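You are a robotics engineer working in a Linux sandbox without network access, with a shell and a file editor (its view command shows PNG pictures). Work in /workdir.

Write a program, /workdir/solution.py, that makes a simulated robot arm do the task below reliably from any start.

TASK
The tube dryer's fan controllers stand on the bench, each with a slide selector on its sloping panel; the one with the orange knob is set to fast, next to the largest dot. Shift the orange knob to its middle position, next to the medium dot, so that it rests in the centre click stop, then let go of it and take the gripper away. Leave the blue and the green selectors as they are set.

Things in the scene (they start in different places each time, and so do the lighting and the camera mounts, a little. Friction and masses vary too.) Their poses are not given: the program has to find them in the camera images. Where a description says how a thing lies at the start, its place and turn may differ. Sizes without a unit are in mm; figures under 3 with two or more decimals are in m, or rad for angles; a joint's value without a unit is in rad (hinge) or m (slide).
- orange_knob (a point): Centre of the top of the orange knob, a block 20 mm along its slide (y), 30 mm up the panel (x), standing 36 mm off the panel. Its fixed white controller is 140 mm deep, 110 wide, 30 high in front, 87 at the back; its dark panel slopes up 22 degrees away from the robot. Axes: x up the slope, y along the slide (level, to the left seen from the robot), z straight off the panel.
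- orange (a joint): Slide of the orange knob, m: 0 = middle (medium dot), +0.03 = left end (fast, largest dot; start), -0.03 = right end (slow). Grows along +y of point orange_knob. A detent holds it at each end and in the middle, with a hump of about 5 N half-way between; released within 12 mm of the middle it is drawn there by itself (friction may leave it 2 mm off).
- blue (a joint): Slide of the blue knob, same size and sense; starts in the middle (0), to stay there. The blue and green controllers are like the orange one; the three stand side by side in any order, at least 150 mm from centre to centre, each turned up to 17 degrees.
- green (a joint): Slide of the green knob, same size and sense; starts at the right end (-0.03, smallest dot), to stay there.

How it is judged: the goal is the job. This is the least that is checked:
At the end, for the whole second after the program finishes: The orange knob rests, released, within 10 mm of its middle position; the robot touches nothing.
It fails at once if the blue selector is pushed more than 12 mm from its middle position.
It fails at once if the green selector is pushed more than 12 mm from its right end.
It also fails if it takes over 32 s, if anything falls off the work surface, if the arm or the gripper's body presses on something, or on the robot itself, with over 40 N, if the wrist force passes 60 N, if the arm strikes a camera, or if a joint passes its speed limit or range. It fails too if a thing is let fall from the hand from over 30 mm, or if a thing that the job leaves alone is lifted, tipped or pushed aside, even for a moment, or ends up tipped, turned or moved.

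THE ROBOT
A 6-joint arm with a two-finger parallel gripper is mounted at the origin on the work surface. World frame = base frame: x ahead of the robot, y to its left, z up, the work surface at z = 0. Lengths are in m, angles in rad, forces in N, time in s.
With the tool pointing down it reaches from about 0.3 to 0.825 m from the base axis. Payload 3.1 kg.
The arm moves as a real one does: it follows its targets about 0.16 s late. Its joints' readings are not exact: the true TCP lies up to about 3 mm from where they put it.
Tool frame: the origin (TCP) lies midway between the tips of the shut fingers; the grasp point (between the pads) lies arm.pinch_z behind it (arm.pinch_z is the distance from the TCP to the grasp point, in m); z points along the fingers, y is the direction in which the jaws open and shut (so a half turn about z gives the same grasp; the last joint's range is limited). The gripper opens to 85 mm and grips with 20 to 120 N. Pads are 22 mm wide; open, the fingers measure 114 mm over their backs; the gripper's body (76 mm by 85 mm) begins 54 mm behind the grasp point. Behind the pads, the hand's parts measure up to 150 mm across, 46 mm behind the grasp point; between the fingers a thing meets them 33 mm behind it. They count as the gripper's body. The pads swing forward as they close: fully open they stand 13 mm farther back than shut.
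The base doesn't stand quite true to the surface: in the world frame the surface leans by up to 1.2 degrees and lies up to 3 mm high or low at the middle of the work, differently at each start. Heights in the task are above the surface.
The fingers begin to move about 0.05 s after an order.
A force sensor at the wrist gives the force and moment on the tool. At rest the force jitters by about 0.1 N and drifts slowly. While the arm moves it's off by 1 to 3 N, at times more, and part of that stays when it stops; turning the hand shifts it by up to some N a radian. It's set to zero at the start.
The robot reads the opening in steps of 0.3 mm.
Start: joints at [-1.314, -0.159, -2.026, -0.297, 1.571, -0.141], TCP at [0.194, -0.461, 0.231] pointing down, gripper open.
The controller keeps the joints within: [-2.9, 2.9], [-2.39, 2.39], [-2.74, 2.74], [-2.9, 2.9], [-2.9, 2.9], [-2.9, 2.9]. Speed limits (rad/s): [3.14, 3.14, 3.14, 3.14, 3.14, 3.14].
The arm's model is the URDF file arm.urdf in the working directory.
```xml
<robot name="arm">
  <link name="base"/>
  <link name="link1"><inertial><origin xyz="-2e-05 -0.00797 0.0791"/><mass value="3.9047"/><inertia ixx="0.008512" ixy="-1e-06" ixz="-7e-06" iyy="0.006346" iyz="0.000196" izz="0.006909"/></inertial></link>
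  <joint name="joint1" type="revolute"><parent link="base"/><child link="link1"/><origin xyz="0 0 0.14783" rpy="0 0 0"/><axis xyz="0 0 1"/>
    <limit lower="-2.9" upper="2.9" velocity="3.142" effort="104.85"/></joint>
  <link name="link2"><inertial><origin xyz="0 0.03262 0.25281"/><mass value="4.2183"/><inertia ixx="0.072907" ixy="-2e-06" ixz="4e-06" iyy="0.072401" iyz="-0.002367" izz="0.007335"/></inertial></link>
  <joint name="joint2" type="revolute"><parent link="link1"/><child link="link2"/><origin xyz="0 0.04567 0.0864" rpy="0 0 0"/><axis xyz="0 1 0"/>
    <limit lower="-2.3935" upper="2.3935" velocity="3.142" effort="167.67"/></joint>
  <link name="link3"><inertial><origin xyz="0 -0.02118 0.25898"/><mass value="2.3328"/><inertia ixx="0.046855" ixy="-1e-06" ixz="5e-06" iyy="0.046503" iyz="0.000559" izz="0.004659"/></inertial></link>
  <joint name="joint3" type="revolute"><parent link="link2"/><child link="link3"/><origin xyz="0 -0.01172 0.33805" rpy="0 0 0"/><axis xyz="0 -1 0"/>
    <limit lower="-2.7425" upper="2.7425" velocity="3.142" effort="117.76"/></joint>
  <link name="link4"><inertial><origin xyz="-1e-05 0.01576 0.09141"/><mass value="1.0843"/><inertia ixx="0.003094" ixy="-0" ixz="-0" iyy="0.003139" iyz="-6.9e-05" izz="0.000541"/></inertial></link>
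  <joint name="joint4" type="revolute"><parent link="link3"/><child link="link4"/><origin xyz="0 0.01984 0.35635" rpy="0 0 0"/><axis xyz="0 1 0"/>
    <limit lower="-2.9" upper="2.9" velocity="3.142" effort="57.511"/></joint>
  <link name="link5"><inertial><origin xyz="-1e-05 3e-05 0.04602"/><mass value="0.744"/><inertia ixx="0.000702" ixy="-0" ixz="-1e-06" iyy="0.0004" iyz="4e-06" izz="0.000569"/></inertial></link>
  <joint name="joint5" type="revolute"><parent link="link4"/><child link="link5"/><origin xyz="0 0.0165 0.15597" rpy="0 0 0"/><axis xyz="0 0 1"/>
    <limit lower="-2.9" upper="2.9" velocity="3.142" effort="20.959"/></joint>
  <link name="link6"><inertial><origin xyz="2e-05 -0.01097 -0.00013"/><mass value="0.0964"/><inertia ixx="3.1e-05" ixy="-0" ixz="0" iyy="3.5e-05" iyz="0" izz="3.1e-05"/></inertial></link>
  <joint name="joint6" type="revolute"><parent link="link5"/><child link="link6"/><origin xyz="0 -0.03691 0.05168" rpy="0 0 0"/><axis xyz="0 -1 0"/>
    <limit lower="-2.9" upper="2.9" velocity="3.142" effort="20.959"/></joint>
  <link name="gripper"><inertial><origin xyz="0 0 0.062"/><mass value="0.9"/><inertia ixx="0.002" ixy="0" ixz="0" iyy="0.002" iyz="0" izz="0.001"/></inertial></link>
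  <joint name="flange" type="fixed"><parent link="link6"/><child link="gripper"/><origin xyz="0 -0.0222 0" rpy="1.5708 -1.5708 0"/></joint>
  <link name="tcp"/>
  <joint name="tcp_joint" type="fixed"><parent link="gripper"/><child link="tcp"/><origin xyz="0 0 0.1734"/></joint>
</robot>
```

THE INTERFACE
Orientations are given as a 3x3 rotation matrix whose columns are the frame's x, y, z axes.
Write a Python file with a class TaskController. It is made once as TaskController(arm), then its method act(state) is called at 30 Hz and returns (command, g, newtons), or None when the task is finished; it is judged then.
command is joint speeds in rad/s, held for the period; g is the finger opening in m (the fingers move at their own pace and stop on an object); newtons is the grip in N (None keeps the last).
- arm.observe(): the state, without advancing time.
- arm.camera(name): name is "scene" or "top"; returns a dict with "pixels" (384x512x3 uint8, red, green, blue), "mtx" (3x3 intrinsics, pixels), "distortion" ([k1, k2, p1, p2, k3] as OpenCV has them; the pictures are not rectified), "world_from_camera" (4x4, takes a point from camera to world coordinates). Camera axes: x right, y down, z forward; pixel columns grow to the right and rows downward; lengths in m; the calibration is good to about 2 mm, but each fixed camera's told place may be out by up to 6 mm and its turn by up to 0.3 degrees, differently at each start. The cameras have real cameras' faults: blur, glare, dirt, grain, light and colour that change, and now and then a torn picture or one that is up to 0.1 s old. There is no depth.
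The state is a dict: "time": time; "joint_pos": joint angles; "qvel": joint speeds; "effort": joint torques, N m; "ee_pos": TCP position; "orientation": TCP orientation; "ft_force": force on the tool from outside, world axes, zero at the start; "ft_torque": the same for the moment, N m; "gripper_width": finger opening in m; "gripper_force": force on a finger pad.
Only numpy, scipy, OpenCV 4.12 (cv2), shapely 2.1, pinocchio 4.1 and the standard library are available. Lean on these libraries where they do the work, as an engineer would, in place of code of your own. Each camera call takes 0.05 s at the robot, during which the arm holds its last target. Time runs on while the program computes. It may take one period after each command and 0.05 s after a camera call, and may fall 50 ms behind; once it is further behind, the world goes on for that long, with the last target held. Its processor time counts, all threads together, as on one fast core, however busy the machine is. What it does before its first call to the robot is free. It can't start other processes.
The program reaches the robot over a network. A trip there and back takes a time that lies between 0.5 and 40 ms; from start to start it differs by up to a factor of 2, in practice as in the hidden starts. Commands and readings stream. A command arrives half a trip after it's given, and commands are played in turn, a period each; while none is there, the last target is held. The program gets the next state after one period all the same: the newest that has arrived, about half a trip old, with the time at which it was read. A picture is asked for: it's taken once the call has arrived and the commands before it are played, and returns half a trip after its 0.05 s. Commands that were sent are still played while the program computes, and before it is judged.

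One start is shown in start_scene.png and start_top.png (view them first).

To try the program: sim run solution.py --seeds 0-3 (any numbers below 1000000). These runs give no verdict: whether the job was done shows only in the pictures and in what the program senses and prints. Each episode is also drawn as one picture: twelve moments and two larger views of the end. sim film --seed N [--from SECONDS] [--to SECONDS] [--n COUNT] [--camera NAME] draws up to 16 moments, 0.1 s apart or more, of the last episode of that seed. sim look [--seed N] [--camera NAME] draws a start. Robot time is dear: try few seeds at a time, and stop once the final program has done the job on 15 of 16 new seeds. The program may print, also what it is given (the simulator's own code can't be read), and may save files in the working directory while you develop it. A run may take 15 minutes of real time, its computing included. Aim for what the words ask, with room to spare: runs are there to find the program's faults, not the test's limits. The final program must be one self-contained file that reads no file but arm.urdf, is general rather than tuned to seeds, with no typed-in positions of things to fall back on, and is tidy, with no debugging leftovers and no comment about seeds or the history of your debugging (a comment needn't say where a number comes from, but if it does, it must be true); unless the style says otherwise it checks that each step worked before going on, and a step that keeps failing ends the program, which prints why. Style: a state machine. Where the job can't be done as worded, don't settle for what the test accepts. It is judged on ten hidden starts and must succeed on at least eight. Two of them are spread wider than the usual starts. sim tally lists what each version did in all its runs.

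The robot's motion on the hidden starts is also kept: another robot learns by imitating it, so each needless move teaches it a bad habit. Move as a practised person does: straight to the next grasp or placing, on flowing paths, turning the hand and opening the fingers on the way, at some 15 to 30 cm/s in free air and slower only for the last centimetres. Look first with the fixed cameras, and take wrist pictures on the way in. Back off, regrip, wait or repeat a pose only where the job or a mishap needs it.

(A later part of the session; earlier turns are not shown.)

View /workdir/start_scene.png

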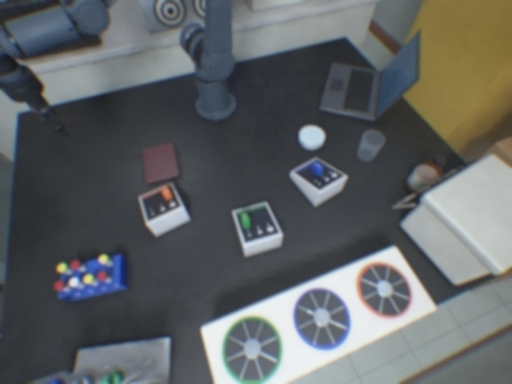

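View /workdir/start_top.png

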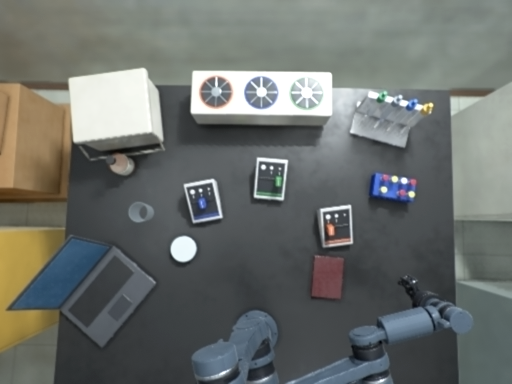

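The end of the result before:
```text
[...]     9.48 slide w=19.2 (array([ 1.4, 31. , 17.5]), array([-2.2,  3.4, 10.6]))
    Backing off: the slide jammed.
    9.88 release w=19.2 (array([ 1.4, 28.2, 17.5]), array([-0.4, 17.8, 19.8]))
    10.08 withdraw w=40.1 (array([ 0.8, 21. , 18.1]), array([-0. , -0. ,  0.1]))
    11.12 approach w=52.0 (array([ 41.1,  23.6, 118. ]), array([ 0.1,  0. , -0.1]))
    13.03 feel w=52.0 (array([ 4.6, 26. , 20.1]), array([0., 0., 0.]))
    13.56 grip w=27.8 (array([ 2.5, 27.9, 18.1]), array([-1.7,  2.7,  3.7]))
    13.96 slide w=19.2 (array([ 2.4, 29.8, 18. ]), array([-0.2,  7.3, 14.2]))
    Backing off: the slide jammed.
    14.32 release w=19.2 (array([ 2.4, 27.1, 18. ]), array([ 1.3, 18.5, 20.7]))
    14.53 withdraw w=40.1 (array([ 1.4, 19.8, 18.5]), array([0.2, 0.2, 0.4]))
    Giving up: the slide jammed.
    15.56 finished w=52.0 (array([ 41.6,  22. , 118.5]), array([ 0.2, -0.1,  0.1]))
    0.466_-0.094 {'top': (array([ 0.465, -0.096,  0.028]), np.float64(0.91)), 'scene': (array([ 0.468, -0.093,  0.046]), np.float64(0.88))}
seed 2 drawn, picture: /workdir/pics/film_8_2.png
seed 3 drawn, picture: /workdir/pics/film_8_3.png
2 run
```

```bash
cd /workdir; cat > tr.py <<'E'
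import pickle,numpy as np,sys
np.set_printoptions(precision=1,suppress=True,linewidth=220,floatmode='fixed')
d=pickle.load(open(sys.argv[1],'rb'));T=np.linalg.inv(d['panel']);t0,t1=map(float,sys.argv[2:4])
for l in d['log']:
    if t0<=l['time']<=t1:
        print('%.2f %-8s'%(l['time'],l['name']),'tg',1e3*(T@[*l['target'],1])[:3],'ee',1e3*(T@[*l['ee_pos'],1])[:3],'g %.1f w %.1f gf %.1f'%(1e3*l['g'],1e3*l['gripper_width'],l['gripper_force']),'F',T[:3,:3]@l['ft_force'],'M',10*T[:3,:3]@l['ft_torque'],'dq',1e3*(l['joint_pos']-l['qc']))
E
python3 tr.py data/r0.596_0.321.pkl 0 1.3;python3 tr.py data/r0.596_0.321.pkl 5.2 6.6; echo; python3 tr.py data/r0.466_-0.094.pkl 3.9 5.7
```

View /workdir/pics/film_8_2.png

View /workdir/pics/film_8_3.png

```text
0.00 approach tg [ -89.3 -859.1  213.7] ee [ -89.5 -859.4  213.7] g 83.7 w 85.4 gf 0.0 F [0.0 0.0 0.0] M [-0.0  0.0  0.0] dq [-0.6  0.7  0.6  0.0  0.0 -0.0]
0.82 approach tg [ -89.0 -858.1  213.6] ee [ -89.5 -859.4  213.7] g 82.1 w 85.4 gf 0.0 F [ 0.1  0.1 -0.1] M [ 0.0 -0.0  0.0] dq [-2.3  2.4  2.2  0.2  0.1  0.1]
0.86 approach tg [ -88.4 -856.6  213.4] ee [ -89.4 -859.5  213.8] g 80.4 w 84.4 gf 0.0 F [ 0.1 -0.0 -0.3] M [ 0.0  0.0 -0.0] dq [-5.0  5.5  4.9  0.4  0.2  0.3]
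0.89 approach tg [ -87.7 -854.4  213.3] ee [ -89.5 -859.4  213.8] g 78.7 w 82.8 gf 0.0 F [ 0.1 -0.2 -0.2] M [-0.0 -0.0  0.1] dq [-8.7  9.6  8.6  0.7  0.4  0.5]
0.93 approach tg [ -86.7 -851.6  213.0] ee [ -89.4 -859.4  214.0] g 77.1 w 81.1 gf 0.0 F [-0.3 -0.1 -0.3] M [ 0.0 -0.0  0.1] dq [-13.8  14.5  13.3   1.2   0.6   0.8]
0.96 approach tg [ -85.5 -848.1  212.7] ee [ -89.1 -859.4  214.6] g 75.4 w 79.4 gf 0.0 F [ 0.0 -0.3  0.0] M [-0.1  0.0  0.0] dq [-19.7  19.9  19.1   1.5   0.8   1.0]
0.99 approach tg [ -84.0 -844.0  212.4] ee [ -88.5 -859.2  215.5] g 73.7 w 77.8 gf 0.0 F [-0.1 -0.1 -0.2] M [-0.2  0.1  0.1] dq [-26.4  25.5  25.7   1.9   1.1   1.3]
1.02 approach tg [ -82.4 -839.4  212.0] ee [ -87.7 -858.8  216.5] g 72.1 w 76.1 gf 0.0 F [ 0.3 -0.5  0.4] M [-0.2  0.0  0.1] dq [-33.7  31.0  32.1   1.2   1.4   1.5]
1.06 approach tg [ -80.5 -834.0  211.5] ee [ -87.3 -857.9  217.3] g 70.4 w 74.5 gf 0.0 F [-0.0 -1.0  0.5] M [-0.4  0.1  0.2] dq [-42.1  36.7  37.8   0.2   1.4   1.5]
1.09 approach tg [ -78.4 -828.0  211.0] ee [ -87.1 -856.4  217.8] g 68.7 w 72.8 gf 0.0 F [-0.0 -1.0  0.3] M [-0.3  0.2  0.2] dq [-51.2  42.5  42.8  -0.5   1.0   1.3]
1.12 approach tg [ -76.1 -821.5  210.4] ee [ -87.3 -854.4  218.3] g 67.1 w 71.2 gf 0.0 F [-4.8 -4.2  2.1] M [-2.9  4.4  1.3] dq [-57.9  48.5  47.4  -1.3  -6.9   1.1]
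1.16 approach tg [ -73.7 -814.3  209.8] ee [ -85.0 -849.9  217.6] g 65.4 w 69.5 gf 0.0 F [-0.3 -1.2  0.2] M [-0.2  0.0  0.2] dq [-63.2  53.9  51.5  -1.9  -4.5   0.5]
1.19 approach tg [ -70.9 -806.4  209.2] ee [ -82.8 -845.1  217.2] g 63.7 w 67.9 gf 0.0 F [-0.5 -1.5  0.5] M [-0.2  0.1  0.1] dq [-69.4  59.2  55.3  -2.8  -3.6  -0.6]
1.23 approach tg [ -68.1 -797.9  208.5] ee [ -80.6 -839.9  216.8] g 62.1 w 66.2 gf 0.0 F [-0.6 -1.9  0.3] M [-0.3  0.2  0.1] dq [-76.0  64.2  58.8  -3.8  -3.3  -2.0]
1.26 approach tg [ -65.1 -789.2  207.8] ee [ -78.2 -834.0  216.2] g 62.0 w 64.5 gf 0.0 F [-0.5 -1.6 -0.3] M [-0.1  0.0  0.1] dq [-82.0  68.3  61.6  -4.4  -2.9  -3.3]
1.29 approach tg [ -62.1 -780.3  207.0] ee [ -75.6 -827.4  215.6] g 62.0 w 62.9 gf 0.0 F [ 0.7 -1.7 -0.2] M [-0.2  0.2  0.1] dq [-87.6  71.3  63.4  -4.6  -1.9  -3.9]
5.22 approach tg [ 0.0 30.0 27.1] ee [ 4.9 32.0 45.4] g 62.0 w 61.9 gf 0.0 F [-0.7  0.3 -0.2] M [0.0 2.6 0.0] dq [  5.9 -38.2  -4.2  22.0  -4.6   7.0]
5.26 approach tg [ 0.0 30.0 24.4] ee [ 5.3 31.8 42.6] g 62.0 w 61.9 gf 0.0 F [-0.3  0.6  0.4] M [0.1 2.6 0.1] dq [  5.4 -38.0  -4.3  21.7  -4.9   6.9]
5.29 approach tg [ 0.0 30.0 21.8] ee [ 5.6 31.6 39.8] g 62.0 w 61.9 gf 0.0 F [-1.0  0.6 -0.1] M [0.0 2.5 0.1] dq [  4.9 -37.8  -4.4  21.2  -5.2   6.8]
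5.33 approach tg [ 0.0 30.0 19.6] ee [ 5.8 31.4 37.0] g 62.0 w 61.9 gf 0.0 F [-0.5  0.6 -0.1] M [0.1 2.5 0.1] dq [  4.3 -36.5  -4.2  20.0  -5.5   6.4]
5.36 approach tg [ 0.0 30.0 18.1] ee [ 6.1 31.2 34.2] g 62.0 w 61.9 gf 0.0 F [-0.8  0.5  0.0] M [0.1 2.6 0.1] dq [  3.5 -33.4  -3.4  17.5  -5.6   5.8]
5.39 approach tg [ 0.0 30.0 17.5] ee [ 6.2 31.1 31.5] g 62.0 w 61.9 gf 0.0 F [-1.2  0.9  0.1] M [0.1 2.5 0.1] dq [  2.3 -28.0  -1.9  13.4  -5.7   5.0]
5.42 approach tg [ 0.0 30.0 17.0] ee [ 6.3 30.9 28.9] g 62.0 w 61.9 gf 0.0 F [-0.9  0.7  0.2] M [0.1 2.6 0.1] dq [  1.2 -22.6  -0.4   9.5  -5.8   4.0]
5.46 approach tg [ 0.0 30.0 17.0] ee [ 6.3 30.7 26.4] g 62.0 w 61.9 gf 0.0 F [-0.8  0.1 -0.2] M [0.1 2.5 0.0] dq [  0.1 -16.6   1.2   5.3  -5.8   3.0]
5.49 approach tg [ 0.0 30.0 17.0] ee [ 6.3 30.5 24.4] g 62.0 w 61.9 gf 0.0 F [-1.0  0.3 -0.2] M [ 0.0  2.6 -0.0] dq [ -0.9 -11.7   2.6   1.9  -5.8   2.2]
5.53 approach tg [ 0.0 30.0 17.0] ee [ 6.4 30.4 23.0] g 62.0 w 61.9 gf 0.0 F [-0.9 -0.3  0.0] M [-0.3  2.3  0.1] dq [-1.6 -7.9  3.7 -0.9 -5.6  1.6]
5.56 approach tg [ 0.0 30.0 17.0] ee [ 6.3 30.5 22.0] g 62.0 w 61.9 gf 0.0 F [-1.1  0.5  0.2] M [ 0.1  2.6 -0.0] dq [-2.1 -5.2  4.5 -3.0 -4.8  1.1]
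5.59 approach tg [ 0.0 30.0 17.0] ee [ 6.4 30.7 21.4] g 62.0 w 61.9 gf 0.0 F [-1.0  0.5  0.2] M [-0.0  2.6 -0.0] dq [-2.3 -3.5  5.2 -4.5 -4.5  0.8]
5.62 approach tg [ 0.0 30.0 17.0] ee [ 6.5 30.8 21.1] g 62.0 w 61.9 gf 0.0 F [-0.7  0.3  0.2] M [0.1 2.6 0.1] dq [-2.5 -2.4  5.8 -5.6 -4.3  0.5]
5.66 feel     tg [ 0.0 30.0 17.0] ee [ 6.6 30.9 20.9] g 60.3 w 61.9 gf 0.0 F [-0.7  0.3  0.2] M [ 0.1  2.6 -0.0] dq [-2.6 -1.6  6.2 -6.3 -4.1  0.4]
5.69 feel     tg [ 0.0 30.0 17.0] ee [ 6.7 31.0 20.9] g 58.7 w 61.9 gf 0.0 F [-0.6  0.4  0.2] M [0.1 2.6 0.1] dq [-2.7 -1.2  6.5 -6.8 -3.9  0.3]
5.72 feel     tg [ 0.0 30.0 17.0] ee [ 6.6 31.1 20.8] g 57.0 w 60.9 gf 0.0 F [-0.5  0.3  0.3] M [0.0 2.6 0.1] dq [-2.6 -0.9  6.6 -7.1 -3.8  0.2]
5.76 feel     tg [ 0.0 30.0 17.0] ee [ 6.7 31.1 20.8] g 55.3 w 59.2 gf 0.0 F [-0.5  0.3  0.3] M [0.1 2.6 0.1] dq [-2.7 -0.7  6.7 -7.3 -3.7  0.1]
5.79 feel     tg [ 0.0 30.0 17.0] ee [ 6.6 31.1 20.7] g 53.7 w 57.6 gf 0.0 F [-0.7  0.3  0.1] M [0.1 2.6 0.1] dq [-2.6 -0.6  6.7 -7.4 -3.6  0.1]
5.83 feel     tg [ 0.0 30.0 17.0] ee [ 6.6 31.1 20.7] g 52.0 w 55.9 gf 0.0 F [-0.5  0.3  0.3] M [0.1 2.5 0.0] dq [-2.7 -0.6  6.8 -7.5 -3.6  0.1]
5.86 feel     tg [ 0.0 30.0 17.0] ee [ 6.6 31.1 20.7] g 50.3 w 54.3 gf 0.0 F [-0.7  0.1  0.3] M [0.1 2.6 0.1] dq [-2.7 -0.5  6.7 -7.5 -3.5  0.0]
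5.89 feel     tg [ 0.0 30.0 17.0] ee [ 6.6 31.2 20.7] g 48.7 w 52.6 gf 0.0 F [-0.6  0.2  0.4] M [0.0 2.6 0.0] dq [-2.6 -0.4  6.8 -7.6 -3.5  0.0]
5.92 feel     tg [ 0.0 30.0 17.0] ee [ 6.5 31.2 20.6] g 47.0 w 51.0 gf 0.0 F [-0.8  0.1  0.4] M [ 0.1  2.6 -0.0] dq [-2.6 -0.3  6.7 -7.5 -3.4  0.0]
5.96 feel     tg [ 0.0 30.0 17.0] ee [ 6.5 31.2 20.6] g 45.3 w 49.3 gf 0.0 F [-0.7  0.3  0.3] M [0.0 2.6 0.0] dq [-2.6 -0.3  6.8 -7.5 -3.3  0.0]
5.99 feel     tg [ 0.0 30.0 17.0] ee [ 6.5 31.2 20.5] g 43.7 w 47.7 gf 0.0 F [-0.7  0.3  0.3] M [0.0 2.6 0.0] dq [-2.6 -0.3  6.7 -7.5 -3.3 -0.0]
6.03 feel     tg [ 0.0 30.0 17.0] ee [ 6.5 31.2 20.6] g 42.0 w 46.0 gf 0.0 F [-0.6  0.3  0.3] M [0.0 2.6 0.1] dq [-2.6 -0.3  6.8 -7.6 -3.3  0.0]
6.06 feel     tg [ 0.0 30.0 17.0] ee [ 6.5 31.2 20.5] g 40.3 w 44.4 gf 0.0 F [-0.6  0.1  0.4] M [0.1 2.6 0.1] dq [-2.6 -0.3  6.8 -7.5 -3.3 -0.0]
6.09 grip     tg [-0.3 30.0 17.0] ee [ 6.0 31.4 20.5] g 42.7 w 42.7 gf 3.3 F [-7.4 -2.7  5.8] M [-5.2 16.3  0.7] dq [-2.8 -0.3  7.1 -6.8 -1.5 -2.0]
6.12 grip     tg [-1.3 30.0 17.0] ee [ 5.2 31.9 20.5] g 42.7 w 41.0 gf 4.7 F [-9.9 -3.9  7.7] M [-9.1 22.2  0.8] dq [-2.9  0.3  9.2 -5.2 -0.6 -5.2]
6.16 grip     tg [-2.7 30.0 17.0] ee [ 5.4 32.0 20.5] g 42.7 w 41.7 gf 0.1 F [-2.1  1.3  0.5] M [0.4 3.8 0.0] dq [-4.2  1.2 12.3 -3.8 -0.6 -6.4]
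6.19 grip     tg [-4.0 30.0 17.0] ee [ 5.9 31.6 20.4] g 42.4 w 42.7 gf 2.5 F [-5.0  2.7  0.8] M [ 6.2 11.6 -1.4] dq [-7.2  1.4 15.2 -1.7  1.7 -0.5]
6.22 grip     tg [-5.3 30.0 17.0] ee [ 5.7 31.7 20.4] g 40.8 w 42.7 gf 0.1 F [-0.8  0.2 -0.2] M [-0.2  2.8  0.1] dq [-7.8  2.3 18.1  0.1  0.5 -2.4]
6.26 grip     tg [-6.2 30.0 17.0] ee [ 5.8 31.9 20.6] g 38.3 w 42.4 gf 1.3 F [-2.5 -0.6 -0.1] M [-1.5  7.0  0.4] dq [-8.6  2.6 19.7  0.2  1.1 -3.4]
6.29 grip     tg [-6.3 30.0 17.0] ee [ 5.6 32.0 20.6] g 35.4 w 41.4 gf 6.5 F [-12.2  -3.5   9.2] M [-5.1 28.6  0.7] dq [-9.0  2.5 19.6 -0.0  2.8 -3.6]
6.33 grip     tg [-6.3 30.0 17.0] ee [ 4.6 32.5 20.8] g 32.7 w 39.7 gf 6.4 F [-12.3  -6.5  10.8] M [-13.9  28.2   1.3] dq [ -7.3   2.5  18.7  -0.9   2.1 -10.5]
6.36 release  tg [ 3.5 32.9 20.9] ee [ 3.5 32.9 20.9] g 62.0 w 37.1 gf 10.0 F [-19.3  -8.8  19.7] M [-18.0  42.8   1.3] dq [ 0.0  0.0  0.0  0.0 -0.0  0.0]
6.39 release  tg [ 3.5 32.9 20.9] ee [ 2.1 33.4 21.0] g 62.0 w 34.4 gf 8.9 F [-18.8  -8.1  14.7] M [-17.3  38.8   1.1] dq [ 2.0 -0.3 -1.8 -0.8 -0.2  0.0]
6.42 release  tg [ 3.5 32.9 20.9] ee [ 1.8 33.4 20.5] g 62.0 w 34.8 gf 0.0 F [-3.8  1.9 -0.5] M [1.2 4.8 0.1] dq [ 2.6  1.3 -1.6 -2.1 -2.0  0.2]
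6.46 release  tg [ 3.5 32.9 20.9] ee [ 4.2 32.1 20.8] g 62.0 w 39.4 gf 0.8 F [-3.1  0.9 -0.6] M [ 1.5  6.2 -0.1] dq [-0.9  0.3 -1.6 -3.8 -1.7  0.2]
6.49 release  tg [ 3.5 32.9 20.9] ee [ 6.5 31.2 20.9] g 62.0 w 44.0 gf 0.2 F [-0.6  1.2  0.3] M [ 1.1  3.3 -0.0] dq [-3.8  0.5 -0.2 -5.4 -2.3  0.2]
6.53 withdraw tg [ 3.5 32.9 21.2] ee [ 7.9 30.5 20.9] g 62.0 w 49.0 gf 0.0 F [-0.2 -0.9 -0.8] M [-0.7  2.4  0.0] dq [-6.0  1.5  1.0 -6.6 -2.4  0.1]
6.56 withdraw tg [ 3.5 32.9 22.2] ee [ 9.6 30.3 21.4] g 62.0 w 54.0 gf 0.0 F [-0.3  0.4 -0.3] M [0.1 2.7 0.1] dq [-8.1  3.9  3.3 -9.3 -2.2 -0.8]
6.59 withdraw tg [ 3.5 32.9 23.9] ee [11.0 30.2 21.8] g 62.0 w 58.9 gf 0.0 F [-0.2  0.0  0.3] M [-0.1  2.2  0.1] dq [-10.0   8.2   6.2 -13.1  -2.0  -2.2]

3.92 approach tg [ 0.0 30.0 17.0] ee [ 8.0 28.7 26.9] g 52.0 w 52.0 gf 0.0 F [0.3 0.3 0.2] M [ 0.1  0.0 -0.0] dq [  0.6 -26.6  10.6  23.0  -1.1  -3.0]
3.96 approach tg [ 0.0 30.0 17.0] ee [ 6.9 28.7 24.9] g 52.0 w 52.0 gf 0.0 F [-0.3 -0.2 -0.1] M [0.1 0.1 0.0] dq [  0.5 -20.4   8.3  15.3  -1.5  -2.6]
3.99 approach tg [ 0.0 30.0 17.0] ee [ 5.9 28.8 23.2] g 52.0 w 52.0 gf 0.0 F [-0.3 -0.1 -0.3] M [ 0.2  0.1 -0.1] dq [  0.6 -15.3   6.3   9.3  -1.7  -2.2]
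4.03 approach tg [ 0.0 30.0 17.0] ee [ 5.1 28.8 21.9] g 52.0 w 52.0 gf 0.0 F [-0.3 -0.3 -0.3] M [ 0.1  0.1 -0.1] dq [  0.5 -11.4   4.9   4.7  -2.0  -1.9]
4.06 approach tg [ 0.0 30.0 17.0] ee [ 4.6 28.8 21.0] g 52.0 w 52.0 gf 0.0 F [-0.3 -0.4  0.0] M [ 0.1  0.1 -0.0] dq [ 0.6 -8.6  3.9  1.3 -2.2 -1.7]
4.09 approach tg [ 0.0 30.0 17.0] ee [ 4.2 28.8 20.4] g 52.0 w 52.0 gf 0.0 F [-0.3  0.2  0.2] M [ 0.1  0.1 -0.1] dq [ 0.6 -6.6  3.1 -1.2 -2.4 -1.5]
4.12 feel     tg [ 0.0 30.0 17.0] ee [ 3.9 28.8 19.9] g 50.3 w 52.0 gf 0.0 F [-0.3 -0.0  0.1] M [ 0.1  0.1 -0.1] dq [ 0.5 -5.0  2.7 -3.0 -2.6 -1.3]
4.16 feel     tg [ 0.0 30.0 17.0] ee [ 3.6 28.8 19.5] g 48.7 w 52.0 gf 0.0 F [-0.2 -0.0 -0.1] M [ 0.2  0.1 -0.1] dq [ 0.5 -3.9  2.2 -4.2 -2.7 -1.1]
4.19 feel     tg [ 0.0 30.0 17.0] ee [ 3.3 28.8 19.2] g 47.0 w 51.0 gf 0.0 F [-0.3  0.5 -0.2] M [ 0.3 -0.0 -0.1] dq [ 0.4 -3.1  1.8 -5.1 -2.7 -1.0]
4.22 feel     tg [ 0.0 30.0 17.0] ee [ 3.1 28.5 19.0] g 45.3 w 49.3 gf 0.0 F [-0.1  0.1 -0.1] M [0.1 0.0 0.0] dq [-0.1 -2.5  1.6 -5.7 -2.7 -0.9]
4.26 feel     tg [ 0.0 30.0 17.0] ee [ 2.9 28.3 18.8] g 43.7 w 47.7 gf 0.0 F [-0.2  0.0 -0.1] M [ 0.2  0.1 -0.0] dq [-0.6 -1.9  1.3 -6.2 -2.8 -0.8]
4.29 feel     tg [ 0.0 30.0 17.0] ee [ 2.7 28.2 18.7] g 42.0 w 46.0 gf 0.0 F [-0.0  0.1 -0.0] M [ 0.2  0.1 -0.1] dq [-1.1 -1.6  1.1 -6.5 -2.7 -0.7]
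4.33 feel     tg [ 0.0 30.0 17.0] ee [ 2.6 27.9 18.6] g 40.3 w 44.4 gf 0.0 F [-0.4 -0.1 -0.1] M [ 0.1  0.1 -0.0] dq [-1.6 -1.3  1.0 -6.8 -2.8 -0.6]
4.36 feel     tg [ 0.0 30.0 17.0] ee [ 2.4 27.7 18.5] g 38.7 w 42.7 gf 0.0 F [-0.4 -0.5 -0.0] M [-0.0  0.1  0.0] dq [-2.0 -1.0  0.9 -7.0 -3.1 -0.5]
4.39 feel     tg [ 0.0 30.0 17.0] ee [ 2.3 27.4 18.5] g 37.0 w 41.0 gf 0.0 F [-0.4 -0.1  0.1] M [ 0.0  0.1 -0.0] dq [-2.5 -0.8  0.8 -7.1 -3.4 -0.4]
4.42 feel     tg [ 0.0 30.0 17.0] ee [ 2.2 27.2 18.4] g 35.3 w 39.4 gf 0.0 F [-0.4  0.1  0.1] M [ 0.1  0.1 -0.0] dq [-2.9 -0.7  0.7 -7.2 -3.5 -0.4]
4.46 feel     tg [ 0.0 30.0 17.0] ee [ 2.1 27.1 18.4] g 33.7 w 37.7 gf 0.0 F [-0.6  0.1  0.2] M [ 0.2  0.0 -0.0] dq [-3.3 -0.5  0.6 -7.3 -3.5 -0.3]
4.49 feel     tg [ 0.0 30.0 17.0] ee [ 2.0 26.9 18.3] g 32.0 w 36.1 gf 0.0 F [-0.3  0.1  0.2] M [ 0.1  0.1 -0.0] dq [-3.5 -0.5  0.6 -7.4 -3.5 -0.3]
4.53 feel     tg [ 0.0 30.0 17.0] ee [ 2.0 26.8 18.3] g 30.3 w 34.4 gf 0.0 F [-0.4 -0.0  0.3] M [ 0.1 -0.0 -0.1] dq [-3.8 -0.4  0.5 -7.4 -3.5 -0.3]
4.56 feel     tg [ 0.0 30.0 17.0] ee [ 1.9 26.7 18.3] g 28.7 w 32.8 gf 0.0 F [-0.5  0.1 -0.0] M [ 0.1  0.1 -0.1] dq [-4.0 -0.3  0.5 -7.4 -3.5 -0.2]
4.59 feel     tg [ 0.0 30.0 17.0] ee [ 1.9 26.7 18.3] g 27.0 w 31.1 gf 0.0 F [-0.3 -0.0  0.1] M [0.1 0.0 0.0] dq [-4.2 -0.2  0.4 -7.5 -3.5 -0.2]
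4.62 grip     tg [ 0.0 30.3 17.0] ee [ 2.0 27.0 18.2] g 29.5 w 29.5 gf 3.3 F [-1.9  4.8  6.4] M [11.4  6.2 -4.0] dq [-4.7 -0.2  0.6 -7.5 -2.1 -1.0]
4.66 grip     tg [ 0.0 31.3 17.0] ee [ 2.1 27.6 18.2] g 29.5 w 27.8 gf 4.3 F [-1.7  8.3  8.5] M [16.2  7.9 -5.9] dq [-6.0  0.1  0.9 -7.5 -1.3 -3.8]
4.69 grip     tg [ 0.0 32.7 17.0] ee [ 2.0 27.2 18.3] g 29.5 w 28.5 gf 0.5 F [0.9 3.7 0.2] M [ 3.6 -1.2 -1.5] dq [-8.8  0.8  1.7 -7.6 -2.9 -8.8]
4.72 grip     tg [ 0.0 33.9 17.0] ee [ 2.0 26.6 18.3] g 29.1 w 29.5 gf 2.4 F [1.1 3.5 0.7] M [ 7.9 -1.9 -3.2] dq [-13.0   1.7   2.5  -7.5  -2.4 -10.7]
4.76 grip     tg [ 0.0 34.6 17.0] ee [ 1.8 26.9 18.2] g 27.4 w 29.5 gf 0.0 F [-0.3  1.5 -0.2] M [ 1.0 -0.1 -0.3] dq [-13.4   2.0   2.6  -7.4  -3.4 -10.8]
4.79 grip     tg [ 0.0 34.7 17.0] ee [ 1.7 26.8 18.2] g 24.9 w 29.1 gf 1.5 F [0.6 2.8 2.1] M [ 5.8 -0.5 -2.2] dq [-14.2   2.0   2.4  -7.5  -2.7  -9.5]
4.83 grip     tg [ 0.0 34.7 17.0] ee [ 1.7 27.3 18.2] g 22.4 w 28.1 gf 2.1 F [-0.1  3.4  4.2] M [ 7.4  1.7 -2.7] dq [-13.2   1.9   2.2  -7.6  -2.6  -7.8]
4.86 grip     tg [ 0.0 34.7 17.0] ee [ 1.6 28.1 17.9] g 20.5 w 26.1 gf 3.0 F [0.8 5.7 4.7] M [11.3  1.0 -4.2] dq [-11.9   2.0   1.8  -7.6  -1.8  -6.1]
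4.89 grip     tg [ 0.0 34.7 17.0] ee [ 1.7 29.1 17.9] g 12.0 w 23.8 gf 4.3 F [-0.9  8.8  8.7] M [16.2  7.7 -5.6] dq [-10.0   1.7   1.4  -7.9  -1.5  -5.1]
4.92 grip     tg [ 0.0 34.7 17.0] ee [ 1.8 30.0 17.9] g 12.0 w 21.5 gf 5.1 F [-0.4  9.6  9.5] M [18.9  6.8 -6.9] dq [-8.4  1.6  1.1 -8.2 -1.0 -4.2]
4.96 grip     tg [ 0.0 34.7 17.0] ee [ 1.9 30.4 17.9] g 12.0 w 19.5 gf 20.9 F [-1.0 11.2 16.5] M [21.5 11.9 -7.7] dq [-7.4  1.5  0.9 -8.4 -1.1 -3.6]
4.99 grip     tg [ 0.0 34.7 17.0] ee [ 1.9 30.4 17.9] g 12.0 w 19.2 gf 32.6 F [-1.4  6.5 16.5] M [15.4 11.4 -5.2] dq [-7.1  1.5  1.0 -8.5 -1.9 -3.1]
5.03 grip     tg [ 0.0 34.7 17.0] ee [ 1.9 30.3 17.9] g 12.0 w 19.2 gf 32.0 F [-0.7  4.6 12.4] M [11.5  7.9 -3.8] dq [-7.1  1.4  0.9 -8.6 -2.4 -2.8]
5.06 slide    tg [ 0.0 34.4 17.0] ee [ 1.9 30.2 17.9] g 12.0 w 19.2 gf 32.0 F [-1.1  4.6 13.0] M [12.0  9.7 -3.8] dq [-6.5  1.3  0.8 -8.6 -2.4 -1.9]
5.09 slide    tg [ 0.0 33.4 17.0] ee [ 1.9 30.2 17.9] g 12.0 w 19.2 gf 31.9 F [-1.0  4.0 11.9] M [ 9.8  9.3 -3.0] dq [-4.3  0.8  0.4 -8.6 -2.7  0.4]
5.12 slide    tg [ 0.0 31.8 17.0] ee [ 1.9 30.1 17.9] g 12.0 w 19.2 gf 31.8 F [-0.9  4.1 11.2] M [10.5  8.5 -3.1] dq [-1.2  0.1 -0.4 -8.5 -2.6  3.7]
5.16 slide    tg [ 0.0 30.1 17.0] ee [ 1.9 30.1 17.9] g 12.0 w 19.2 gf 31.7 F [-0.8  3.7 10.4] M [ 9.2  7.9 -2.6] dq [ 2.3 -0.8 -1.3 -8.6 -2.7  7.1]
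5.19 slide    tg [ 0.0 28.5 17.0] ee [ 1.9 30.1 17.9] g 12.0 w 19.2 gf 31.7 F [-0.8  3.8 10.7] M [ 9.3  8.2 -2.7] dq [ 5.7 -1.6 -2.2 -8.7 -2.7 10.5]
5.22 slide    tg [ 0.0 26.8 17.0] ee [ 1.9 30.1 17.9] g 12.0 w 19.2 gf 31.7 F [-0.8  3.9 10.5] M [ 9.1  8.0 -2.6] dq [ 9.1 -2.4 -3.1 -8.7 -2.7 14.0]
5.26 slide    tg [ 0.0 25.1 17.0] ee [ 1.9 30.0 17.9] g 12.0 w 19.2 gf 31.8 F [-0.6  5.6 11.0] M [14.1  7.8 -4.3] dq [11.9 -3.4 -4.1 -8.8 -1.9 17.4]
5.29 slide    tg [ 0.0 23.5 17.0] ee [ 1.8 29.8 17.9] g 12.0 w 19.2 gf 31.8 F [-0.4  8.3 11.2] M [19.6  7.1 -6.8] dq [14.4 -4.3 -5.0 -8.7 -1.0 18.6]
5.33 slide    tg [ 0.0 21.8 17.0] ee [ 1.8 29.5 17.9] g 12.0 w 19.2 gf 31.9 F [ 0.2 10.4 11.7] M [24.4  6.3 -9.0] dq [16.6 -5.2 -6.0 -8.8  0.2 19.4]
5.36 slide    tg [ 0.0 20.1 17.0] ee [ 1.8 29.1 17.9] g 12.0 w 19.2 gf 32.0 F [ 0.4 12.5 12.3] M [ 29.0   5.8 -11.0] dq [18.3 -6.1 -7.0 -8.9  2.0 20.0]
5.39 slide    tg [ 0.0 18.5 17.0] ee [ 1.8 28.6 17.9] g 12.0 w 19.2 gf 32.4 F [ 0.1 14.8 16.2] M [ 33.9   8.6 -13.1] dq [19.9 -6.9 -7.9 -9.0  3.7 20.4]
5.42 release  tg [ 1.8 28.1 17.9] ee [ 1.8 28.1 17.9] g 52.0 w 19.2 gf 32.8 F [ 0.2 17.0 19.6] M [ 38.8  10.3 -15.2] dq [ 0.0  0.0  0.0  0.0 -0.0  0.0]
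5.46 release  tg [ 1.8 28.1 17.9] ee [ 1.8 27.5 17.8] g 52.0 w 19.2 gf 33.2 F [-0.2 19.1 22.9] M [ 43.7  13.0 -17.2] dq [-2.1  0.3 -0.0 -0.5  1.6 -3.1]
5.49 release  tg [ 1.8 28.1 17.9] ee [ 1.7 26.6 17.8] g 52.0 w 20.5 gf 8.6 F [ 3.4 16.1 10.7] M [ 30.6  -0.1 -12.3] dq [-3.4  0.8 -0.1 -1.3  0.7 -4.4]
5.53 release  tg [ 1.8 28.1 17.9] ee [ 1.4 24.6 17.8] g 52.0 w 25.2 gf 2.1 F [ 3.5  2.6 -1.9] M [ 6.3 -8.1 -2.9] dq [-5.9  1.8 -0.0 -2.8 -2.9 -4.4]
5.56 release  tg [ 1.8 28.1 17.9] ee [ 0.5 22.8 17.9] g 52.0 w 30.1 gf 0.0 F [-1.1 -0.3 -0.5] M [-0.0  0.8  0.1] dq [-7.8  1.6 -0.8 -3.1 -7.8 -4.4]
5.59 release  tg [ 1.8 28.1 17.9] ee [ 0.7 21.7 18.1] g 52.0 w 35.1 gf 0.0 F [-0.2  0.0 -0.4] M [-0.0 -0.1 -0.1] dq [-9.1  1.8 -0.5 -4.0 -9.5 -4.4]
5.62 withdraw tg [ 1.9 28.1 18.2] ee [ 1.2 21.2 18.4] g 52.0 w 40.1 gf 0.0 F [-0.1 -0.3  0.4] M [-0.1  0.1  0.1] dq [-9.9  2.6 -0.7 -6.9 -9.5 -4.5]
5.66 withdraw tg [ 2.3 28.1 19.1] ee [ 1.3 21.0 18.5] g 52.0 w 45.0 gf 0.0 F [-0.3 -0.2  0.1] M [-0.0  0.1 -0.0] dq [-10.1   5.9  -1.6 -11.7  -9.5  -3.2]
5.69 withdraw tg [ 2.9 28.1 20.7] ee [ 1.3 21.1 18.4] g 52.0 w 50.0 gf 0.0 F [-0.5  0.3 -0.2] M [ 0.2  0.1 -0.1] dq [ -9.8  11.3  -3.1 -18.5  -9.6  -2.4]
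```

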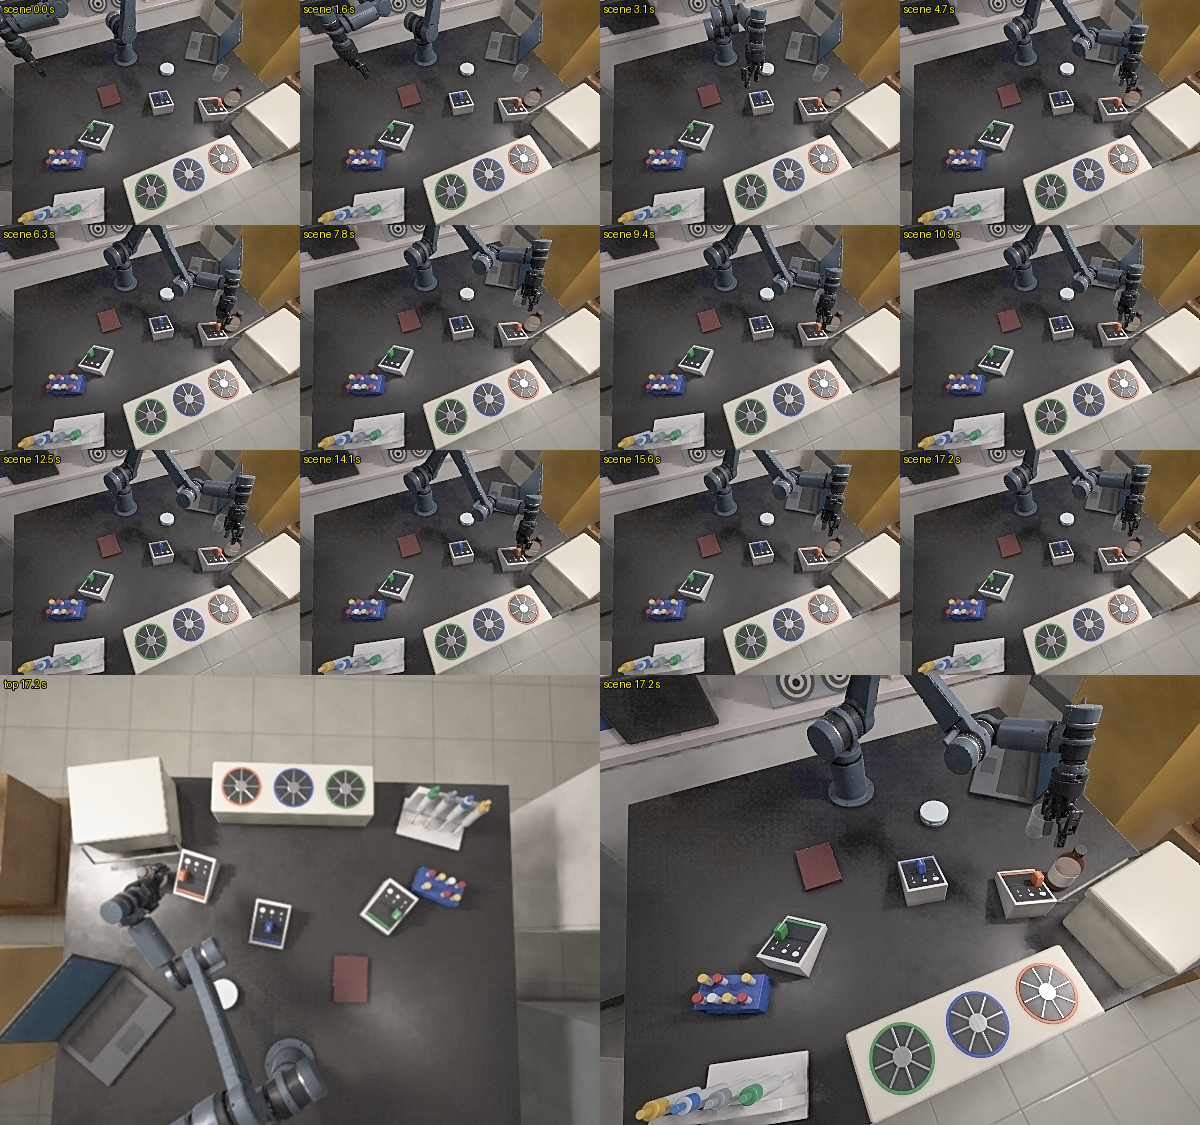

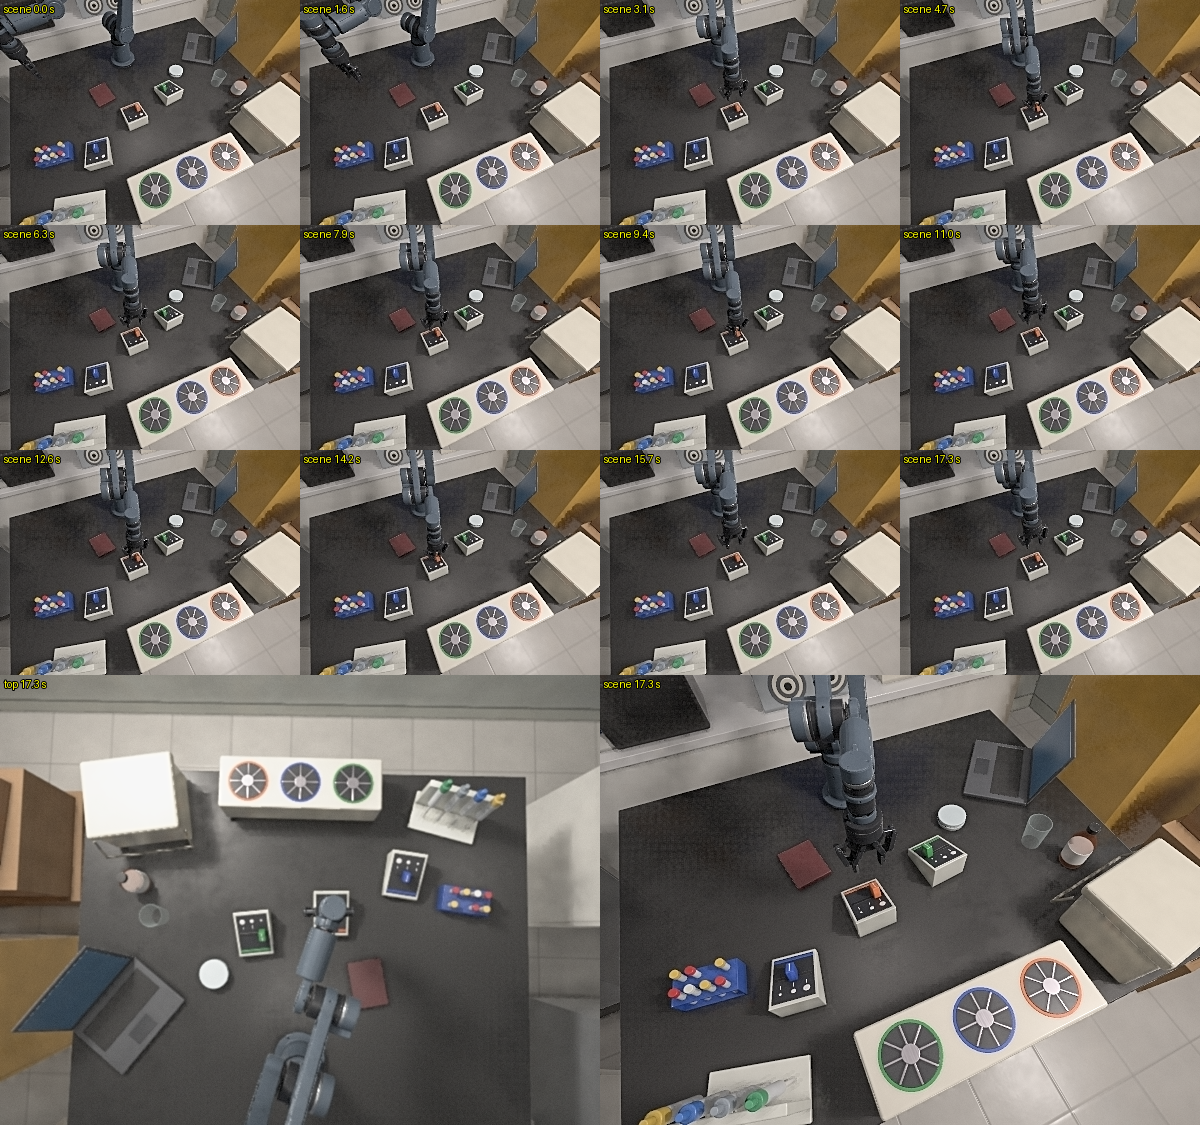

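```bash
cd /workdir; cat > idn.py <<'E'
import pickle,numpy as np,sys,cv2
from scipy.signal import lfilter
np.set_printoptions(precision=1,suppress=True,linewidth=220,floatmode='fixed')
nom=np.array([-1.314, -0.159, -2.026, -0.297, 1.571, -0.141])
ims=[]
for f in sys.argv[1:]:
    L=pickle.load(open(f,'rb'))['log']
    q=np.array([l['joint_pos'] for l in L]);qc=np.array([l['qc'] for l in L]);t=np.array([l['time'] for l in L])
    print('nom-q0',1e3*(nom-q[0]))
    for i in range(1,len(L)):
        if L[i]['name']!=L[i-1]['name'] and L[i-1]['name'] in('feel','withdraw'): print(L[i-1]['name'],1e3*(q[i-2]-qc[i-2]))
    n=[i for i,l in enumerate(L) if l['name']=='feel'][0]+10
    best=[]
    for d in np.arange(0,7,.5):
        for a in (0,.3,.4,.5,.6,.65,.7,.75):
            x=np.array([np.interp(np.arange(n)-d,np.arange(n),qc[:n,j]) for j in range(6)]).T
            y=lfilter([1-a],[1,-a],x-x[0],axis=0)+x[0]
            e=q[:n]-y;best.append((e[15:].std(0).mean(),d,a,e))
    b=min(best,key=lambda b:b[0]);print(b[:3]);print(1e3*b[3][::6])
E
python3 idn.py data/r0*.pkl; python3 tr.py data/r0.466_-0.094.pkl 13.4 14.6 | cut -c1-150
```

```text
nom-q0 [-4.6 -0.5  0.4 -7.9 -3.4 -0.0]
feel [-4.0 -0.3  0.5 -7.4 -3.5 -0.2]
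withdraw [ -7.4   7.6 -11.1 -24.1  -5.5   0.6]
feel [-3.4 -0.3  0.8 -7.5 -3.1 -0.6]
withdraw [ -6.0   7.5 -11.0 -24.1  -5.5   1.7]
feel [-3.0 -0.3  0.6 -7.6 -2.7 -0.3]
withdraw [ -7.0   7.7 -10.9 -24.1  -5.5   1.5]
(np.float64(0.001756202230021617), np.float64(3.5), 0.7)
[[ -0.6   0.4   0.2  -0.2  -0.0   0.1]
 [ -2.5  -0.4   1.5  -1.0  -0.1   0.7]
 [ -8.8  -2.9   5.3  -7.9  -7.8   0.4]
 [ -2.5  -4.2   3.1  -6.8  -7.8   0.1]
 [ -0.4  -4.4   3.6  -6.9  -7.7  -1.4]
 [  0.3  -3.7   4.2  -7.3  -7.3  -2.6]
 [  0.6  -2.8   4.7  -7.9  -6.8  -2.9]
 [  0.8  -1.9   3.0  -8.7  -6.2  -2.4]
 [  0.9  -6.3   2.7  -3.4  -5.6  -1.0]
 [  0.5  -6.3   3.1  -6.4  -5.7   0.9]
 [  6.7  -5.1   0.8 -10.1  -5.7  -3.1]
 [  4.1  -4.0  -0.0 -10.6  -0.2  -2.8]
 [  1.9  -3.6   1.1  -9.3  -0.2  -3.2]
 [  1.0  -3.9   2.3  -7.8  -0.2  -3.6]
 [  0.7  -4.3   3.3  -6.9  -0.2  -3.6]
 [  0.6  -4.2   3.7  -6.7  -0.3  -3.7]
 [  0.6  -3.7   2.8  -5.8  -1.7  -2.2]
 [  0.4  -1.7   1.4  -6.9  -2.7  -1.0]
 [ -2.5  -0.7   0.7  -7.3  -3.4  -0.4]]
nom-q0 [-2.7 -0.5  6.9 -7.7 -2.9 -0.0]
feel [-2.6 -0.3  6.8 -7.6 -3.3  0.0]
withdraw [  1.6   8.7  10.6 -18.5  -1.7  -3.8]
feel [-2.6 -0.3  6.6 -7.5 -3.1 -0.0]
withdraw [  0.3   8.7  10.7 -18.5  -2.0  -3.9]
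feel [-2.6 -0.3  6.6 -7.5 -3.1 -0.0]
withdraw [  0.4   8.7  10.7 -18.5  -1.9  -3.9]
(np.float64(0.002391408654076883), np.float64(4.0), 0.6)
[[-0.6  0.7  0.6  0.0  0.0 -0.0]
 [-2.1 -1.2  2.5  0.3  0.1  0.1]
 [-5.3 -3.5  3.9 -4.1 -6.6  1.3]
 [-1.6 -3.9  4.4 -4.8 -6.1 -1.7]
 [-1.6 -3.2  5.5 -5.4 -6.1 -0.3]
 [-1.5 -3.1  5.9 -5.8 -6.2 -0.3]
 [-1.5 -2.7  6.2 -6.2 -4.2 -0.5]
 [-1.4 -2.3  6.4 -6.5  0.8 -0.7]
 [-1.6 -3.9  6.4 -6.4  1.0 -0.9]
 [-0.8 -6.7  7.1 -6.7  1.1 -1.0]
 [-0.0 -6.4 -1.1 -6.2  1.3 -0.8]
 [ 1.2 -6.3 -1.7 -5.9  1.4 -0.5]
 [ 1.4 -6.1 -1.3 -5.4  1.5  0.1]
 [ 1.2 -6.0 -1.0 -4.9  1.5  0.9]
 [ 1.1 -5.9 -0.8 -4.5  1.4  1.8]
 [ 1.1 -5.7 -0.7 -4.3  1.3  2.8]
 [ 1.0 -5.4 -0.9 -4.6  1.2  2.0]
 [ 0.7 -5.5 -2.1 -6.0  1.4 -0.1]
 [ 4.7 -6.2 -4.2 -8.3  2.4 -3.1]
 [ 3.9 -6.1 -3.6 -6.8  2.5 -4.5]
 [ 4.1 -6.1 -0.1 -5.0  2.1 -3.9]
 [ 5.3 -3.2  2.0 -6.1 -0.6  1.4]
 [ 0.2 -0.3  5.5 -7.7 -2.6  0.7]
 [-2.4  0.8  6.7 -8.1 -4.5  0.2]
 [-2.7 -0.9  6.0 -6.4 -4.4  0.4]
 [-2.6 -0.5  6.8 -7.5 -3.6  0.1]]
13.43 feel     tg [ 0.0 29.0 17.0] ee [ 2.2 26.2 18.3] g 30.3 w 34.4 gf 0.0 F [-0.4  0.1  0.1] M [0.1 0.0 0.0] dq [-2.9 -0.3  0.7 -7.5 -3.3 -0.3]
13.46 feel     tg [ 0.0 29.0 17.0] ee [ 2.2 26.2 18.3] g 28.7 w 32.8 gf 0.0 F [-0.2  0.0 -0.1] M [ 0.1  0.1 -0.0] dq [-3.0 -0.3  0.7 -7.6 -3.3 -0.2]
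13.49 feel     tg [ 0.0 29.0 17.0] ee [ 2.2 26.3 18.3] g 27.0 w 31.1 gf 1.2 F [-1.2 -0.8  2.4] M [ 2.1  2.4 -0.7] dq [-3.0 -0.3  0.6 -7.6 -2.7 -0.3]
13.53 feel     tg [ 0.0 29.0 17.0] ee [ 2.4 27.2 18.1] g 25.3 w 29.5 gf 1.3 F [-1.3 -0.5  2.5] M [ 2.9  2.4 -0.9] dq [-2.8 -0.2  0.6 -7.6  0.5 -0.2]
13.56 grip     tg [ 0.0 29.3 17.0] ee [ 2.5 27.9 18.1] g 27.8 w 27.8 gf 2.1 F [-2.1  2.8  3.7] M [ 7.4  4.9 -2.6] dq [-2.0 -0.2  0.7 -7.5  0.9 -0.9]
13.59 grip     tg [ 0.0 30.3 17.0] ee [ 2.6 28.8 18.0] g 27.8 w 26.1 gf 0.1 F [ 0.1  2.4 -1.2] M [ 2.1 -0.5 -0.8] dq [-1.5  0.4  1.3 -7.5 -0.3 -3.0]
13.62 grip     tg [ 0.0 31.7 17.0] ee [ 2.6 28.4 18.1] g 27.8 w 26.8 gf 0.3 F [-0.2  0.7 -0.6] M [ 1.4 -0.5 -0.6] dq [-5.1  1.0  2.0 -7.5 -0.6 -5.7]
13.66 grip     tg [ 0.0 32.6 17.0] ee [ 2.5 27.9 18.1] g 27.4 w 27.8 gf 1.0 F [ 1.3  1.4 -0.7] M [ 3.2 -3.5 -1.5] dq [-8.1  1.7  2.5 -7.6 -0.5 -7.5]
13.69 grip     tg [ 0.0 32.9 17.0] ee [ 2.4 27.9 18.1] g 25.7 w 27.8 gf 0.2 F [ 0.2  0.4 -0.2] M [ 0.8 -1.0 -0.4] dq [-8.2  1.7  2.6 -7.5 -1.6 -6.9]
13.72 grip     tg [ 0.0 32.9 17.0] ee [ 2.2 28.0 18.0] g 23.3 w 27.5 gf 0.9 F [0.4 1.5 1.1] M [ 3.3 -1.3 -1.4] dq [-8.1  1.6  2.1 -7.6 -1.7 -5.7]
13.76 grip     tg [ 0.0 32.9 17.0] ee [ 2.1 28.4 18.0] g 21.1 w 26.5 gf 3.4 F [0.2 4.5 6.3] M [11.6  2.2 -4.3] dq [-7.8  1.6  1.8 -7.7 -0.7 -4.5]
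13.79 grip     tg [ 0.0 32.9 17.0] ee [ 2.2 29.1 18.0] g 20.0 w 24.5 gf 5.5 F [-0.5  9.6 11.6] M [20.4  8.2 -7.5] dq [-7.0  1.2  1.4 -8.0  0.6 -4.0]
13.82 grip     tg [ 0.0 32.9 17.0] ee [ 2.3 29.7 18.0] g 12.0 w 22.2 gf 6.7 F [-0.5 12.5 13.5] M [25.2 10.4 -9.2] dq [-5.9  1.1  1.2 -8.3  1.2 -3.2]
13.86 grip     tg [ 0.0 32.9 17.0] ee [ 2.4 30.1 17.9] g 12.0 w 20.5 gf 6.9 F [-0.8 12.4 13.4] M [25.2  9.7 -9.3] dq [-5.2  1.0  1.0 -8.5  1.3 -2.5]
13.89 grip     tg [ 0.0 32.9 17.0] ee [ 2.5 30.1 18.0] g 12.0 w 19.2 gf 32.4 F [-2.1 10.5 19.7] M [25.8 15.5 -9.3] dq [-5.0  0.9  1.0 -8.8  1.1 -2.0]
13.93 grip     tg [ 0.0 32.9 17.0] ee [ 2.5 29.9 18.0] g 12.0 w 19.2 gf 32.5 F [-1.4  8.9 17.3] M [21.0 12.6 -7.4] dq [-5.1  1.1  1.0 -8.9  0.6 -1.8]
13.96 slide    tg [ 0.0 32.6 17.0] ee [ 2.4 29.8 18.0] g 12.0 w 19.2 gf 32.1 F [-0.5  7.3 14.2] M [17.4  8.2 -5.9] dq [-4.5  0.8  0.8 -9.0  0.2 -0.8]
13.99 slide    tg [ 0.0 31.6 17.0] ee [ 2.4 29.7 18.0] g 12.0 w 19.2 gf 32.0 F [-0.5  6.7 13.8] M [16.5  8.3 -5.4] dq [-2.7  0.4  0.3 -9.0  0.1  1.4]
14.03 slide    tg [ 0.0 30.0 17.0] ee [ 2.4 29.6 18.0] g 12.0 w 19.2 gf 31.9 F [-0.3  5.9 12.8] M [14.1  7.8 -4.5] dq [ 0.6 -0.4 -0.4 -9.0 -0.3  4.7]
14.06 slide    tg [ 0.0 28.3 17.0] ee [ 2.4 29.5 18.0] g 12.0 w 19.2 gf 31.8 F [-0.3  5.7 12.0] M [13.8  6.8 -4.3] dq [ 3.9 -1.2 -1.3 -9.1 -0.3  8.1]
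14.09 slide    tg [ 0.0 26.7 17.0] ee [ 2.4 29.5 18.1] g 12.0 w 19.2 gf 31.7 F [ 0.0  5.2 10.7] M [12.2  5.6 -3.8] dq [ 7.3 -2.1 -2.2 -9.2 -0.4 11.6]
14.12 slide    tg [ 0.0 25.0 17.0] ee [ 2.4 29.4 18.1] g 12.0 w 19.2 gf 31.7 F [ 0.2  5.7 10.6] M [12.7  5.7 -3.9] dq [10.6 -3.0 -3.1 -9.2 -0.3 15.0]
14.16 slide    tg [ 0.0 23.3 17.0] ee [ 2.4 29.3 18.1] g 12.0 w 19.2 gf 31.7 F [ 0.3  7.8 11.5] M [18.0  5.6 -5.7] dq [13.3 -3.9 -4.1 -9.2  0.5 18.3]
14.19 slide    tg [ 0.0 21.7 17.0] ee [ 2.4 29.0 18.1] g 12.0 w 19.2 gf 31.7 F [ 0.9 10.0 10.9] M [23.1  3.9 -8.0] dq [15.7 -4.8 -5.1 -9.2  1.4 19.6]
14.22 slide    tg [ 0.0 20.0 17.0] ee [ 2.3 28.6 18.0] g 12.0 w 19.2 gf 31.8 F [ 1.5 11.8 11.1] M [27.4  3.0 -9.9] dq [17.7 -5.7 -6.1 -9.3  2.8 20.5]
14.26 slide    tg [ 0.0 18.3 17.0] ee [ 2.4 28.2 18.0] g 12.0 w 19.2 gf 32.1 F [ 1.1 14.3 14.1] M [ 32.4   5.1 -12.1] dq [19.3 -6.5 -7.0 -9.4  4.5 21.
14.29 slide    tg [ 0.0 16.7 17.0] ee [ 2.4 27.7 18.0] g 12.0 w 19.2 gf 32.5 F [ 1.5 16.4 17.2] M [ 37.1   6.7 -14.1] dq [20.8 -7.3 -7.9 -9.6  6.2 21.
14.32 release  tg [ 2.4 27.1 18.0] ee [ 2.4 27.1 18.0] g 52.0 w 19.2 gf 32.9 F [ 0.9 18.6 20.6] M [ 42.3   9.7 -16.3] dq [ 0.0  0.0  0.0  0.0 -0.0  0.
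14.36 release  tg [ 2.4 27.1 18.0] ee [ 2.4 26.5 17.9] g 52.0 w 19.2 gf 33.3 F [ 0.5 20.4 24.3] M [ 46.9  12.7 -18.2] dq [-2.1  0.3  0.1 -0.5  1.5 -3.
14.39 release  tg [ 2.4 27.1 18.0] ee [ 2.2 25.6 17.9] g 52.0 w 20.5 gf 9.2 F [ 4.2 17.5 13.0] M [ 33.0  -0.7 -13.1] dq [-3.5  0.8 -0.1 -1.3  0.6 -4.3
14.43 release  tg [ 2.4 27.1 18.0] ee [ 1.9 23.6 17.9] g 52.0 w 25.2 gf 2.3 F [ 4.6  3.2 -1.0] M [ 7.2 -8.9 -3.3] dq [-6.0  1.8 -0.0 -2.9 -3.0 -4.2]
14.46 release  tg [ 2.4 27.1 18.0] ee [ 0.8 21.6 17.9] g 52.0 w 30.1 gf 0.0 F [-1.5  0.4 -0.0] M [0.0 0.9 0.0] dq [-7.9  1.8 -0.9 -2.9 -8.6 -4.2]
14.49 release  tg [ 2.4 27.1 18.0] ee [ 0.8 20.3 18.1] g 52.0 w 35.1 gf 0.0 F [-0.4 -0.2 -0.7] M [-0.2  0.1  0.1] dq [ -9.1   2.0  -0.6  -3.7 -11.8  -
14.53 withdraw tg [ 2.5 27.1 18.3] ee [ 1.4 19.8 18.5] g 52.0 w 40.1 gf 0.0 F [-0.1  0.3  0.3] M [-0.0  0.0  0.0] dq [ -9.9   2.7  -0.7  -6.7 -11.8  -
14.56 withdraw tg [ 2.9 27.1 19.2] ee [ 1.6 19.6 18.6] g 52.0 w 45.0 gf 0.0 F [-0.3 -0.2  0.0] M [-0.1  0.1  0.1] dq [-10.2   6.1  -1.6 -11.8 -11.9  -
14.59 withdraw tg [ 3.5 27.1 20.8] ee [ 1.5 20.0 18.4] g 52.0 w 50.0 gf 0.0 F [-0.6  0.3 -0.2] M [ 0.4  0.1 -0.1] dq [ -9.9  11.5  -3.3 -18.5 -10.6  -
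```

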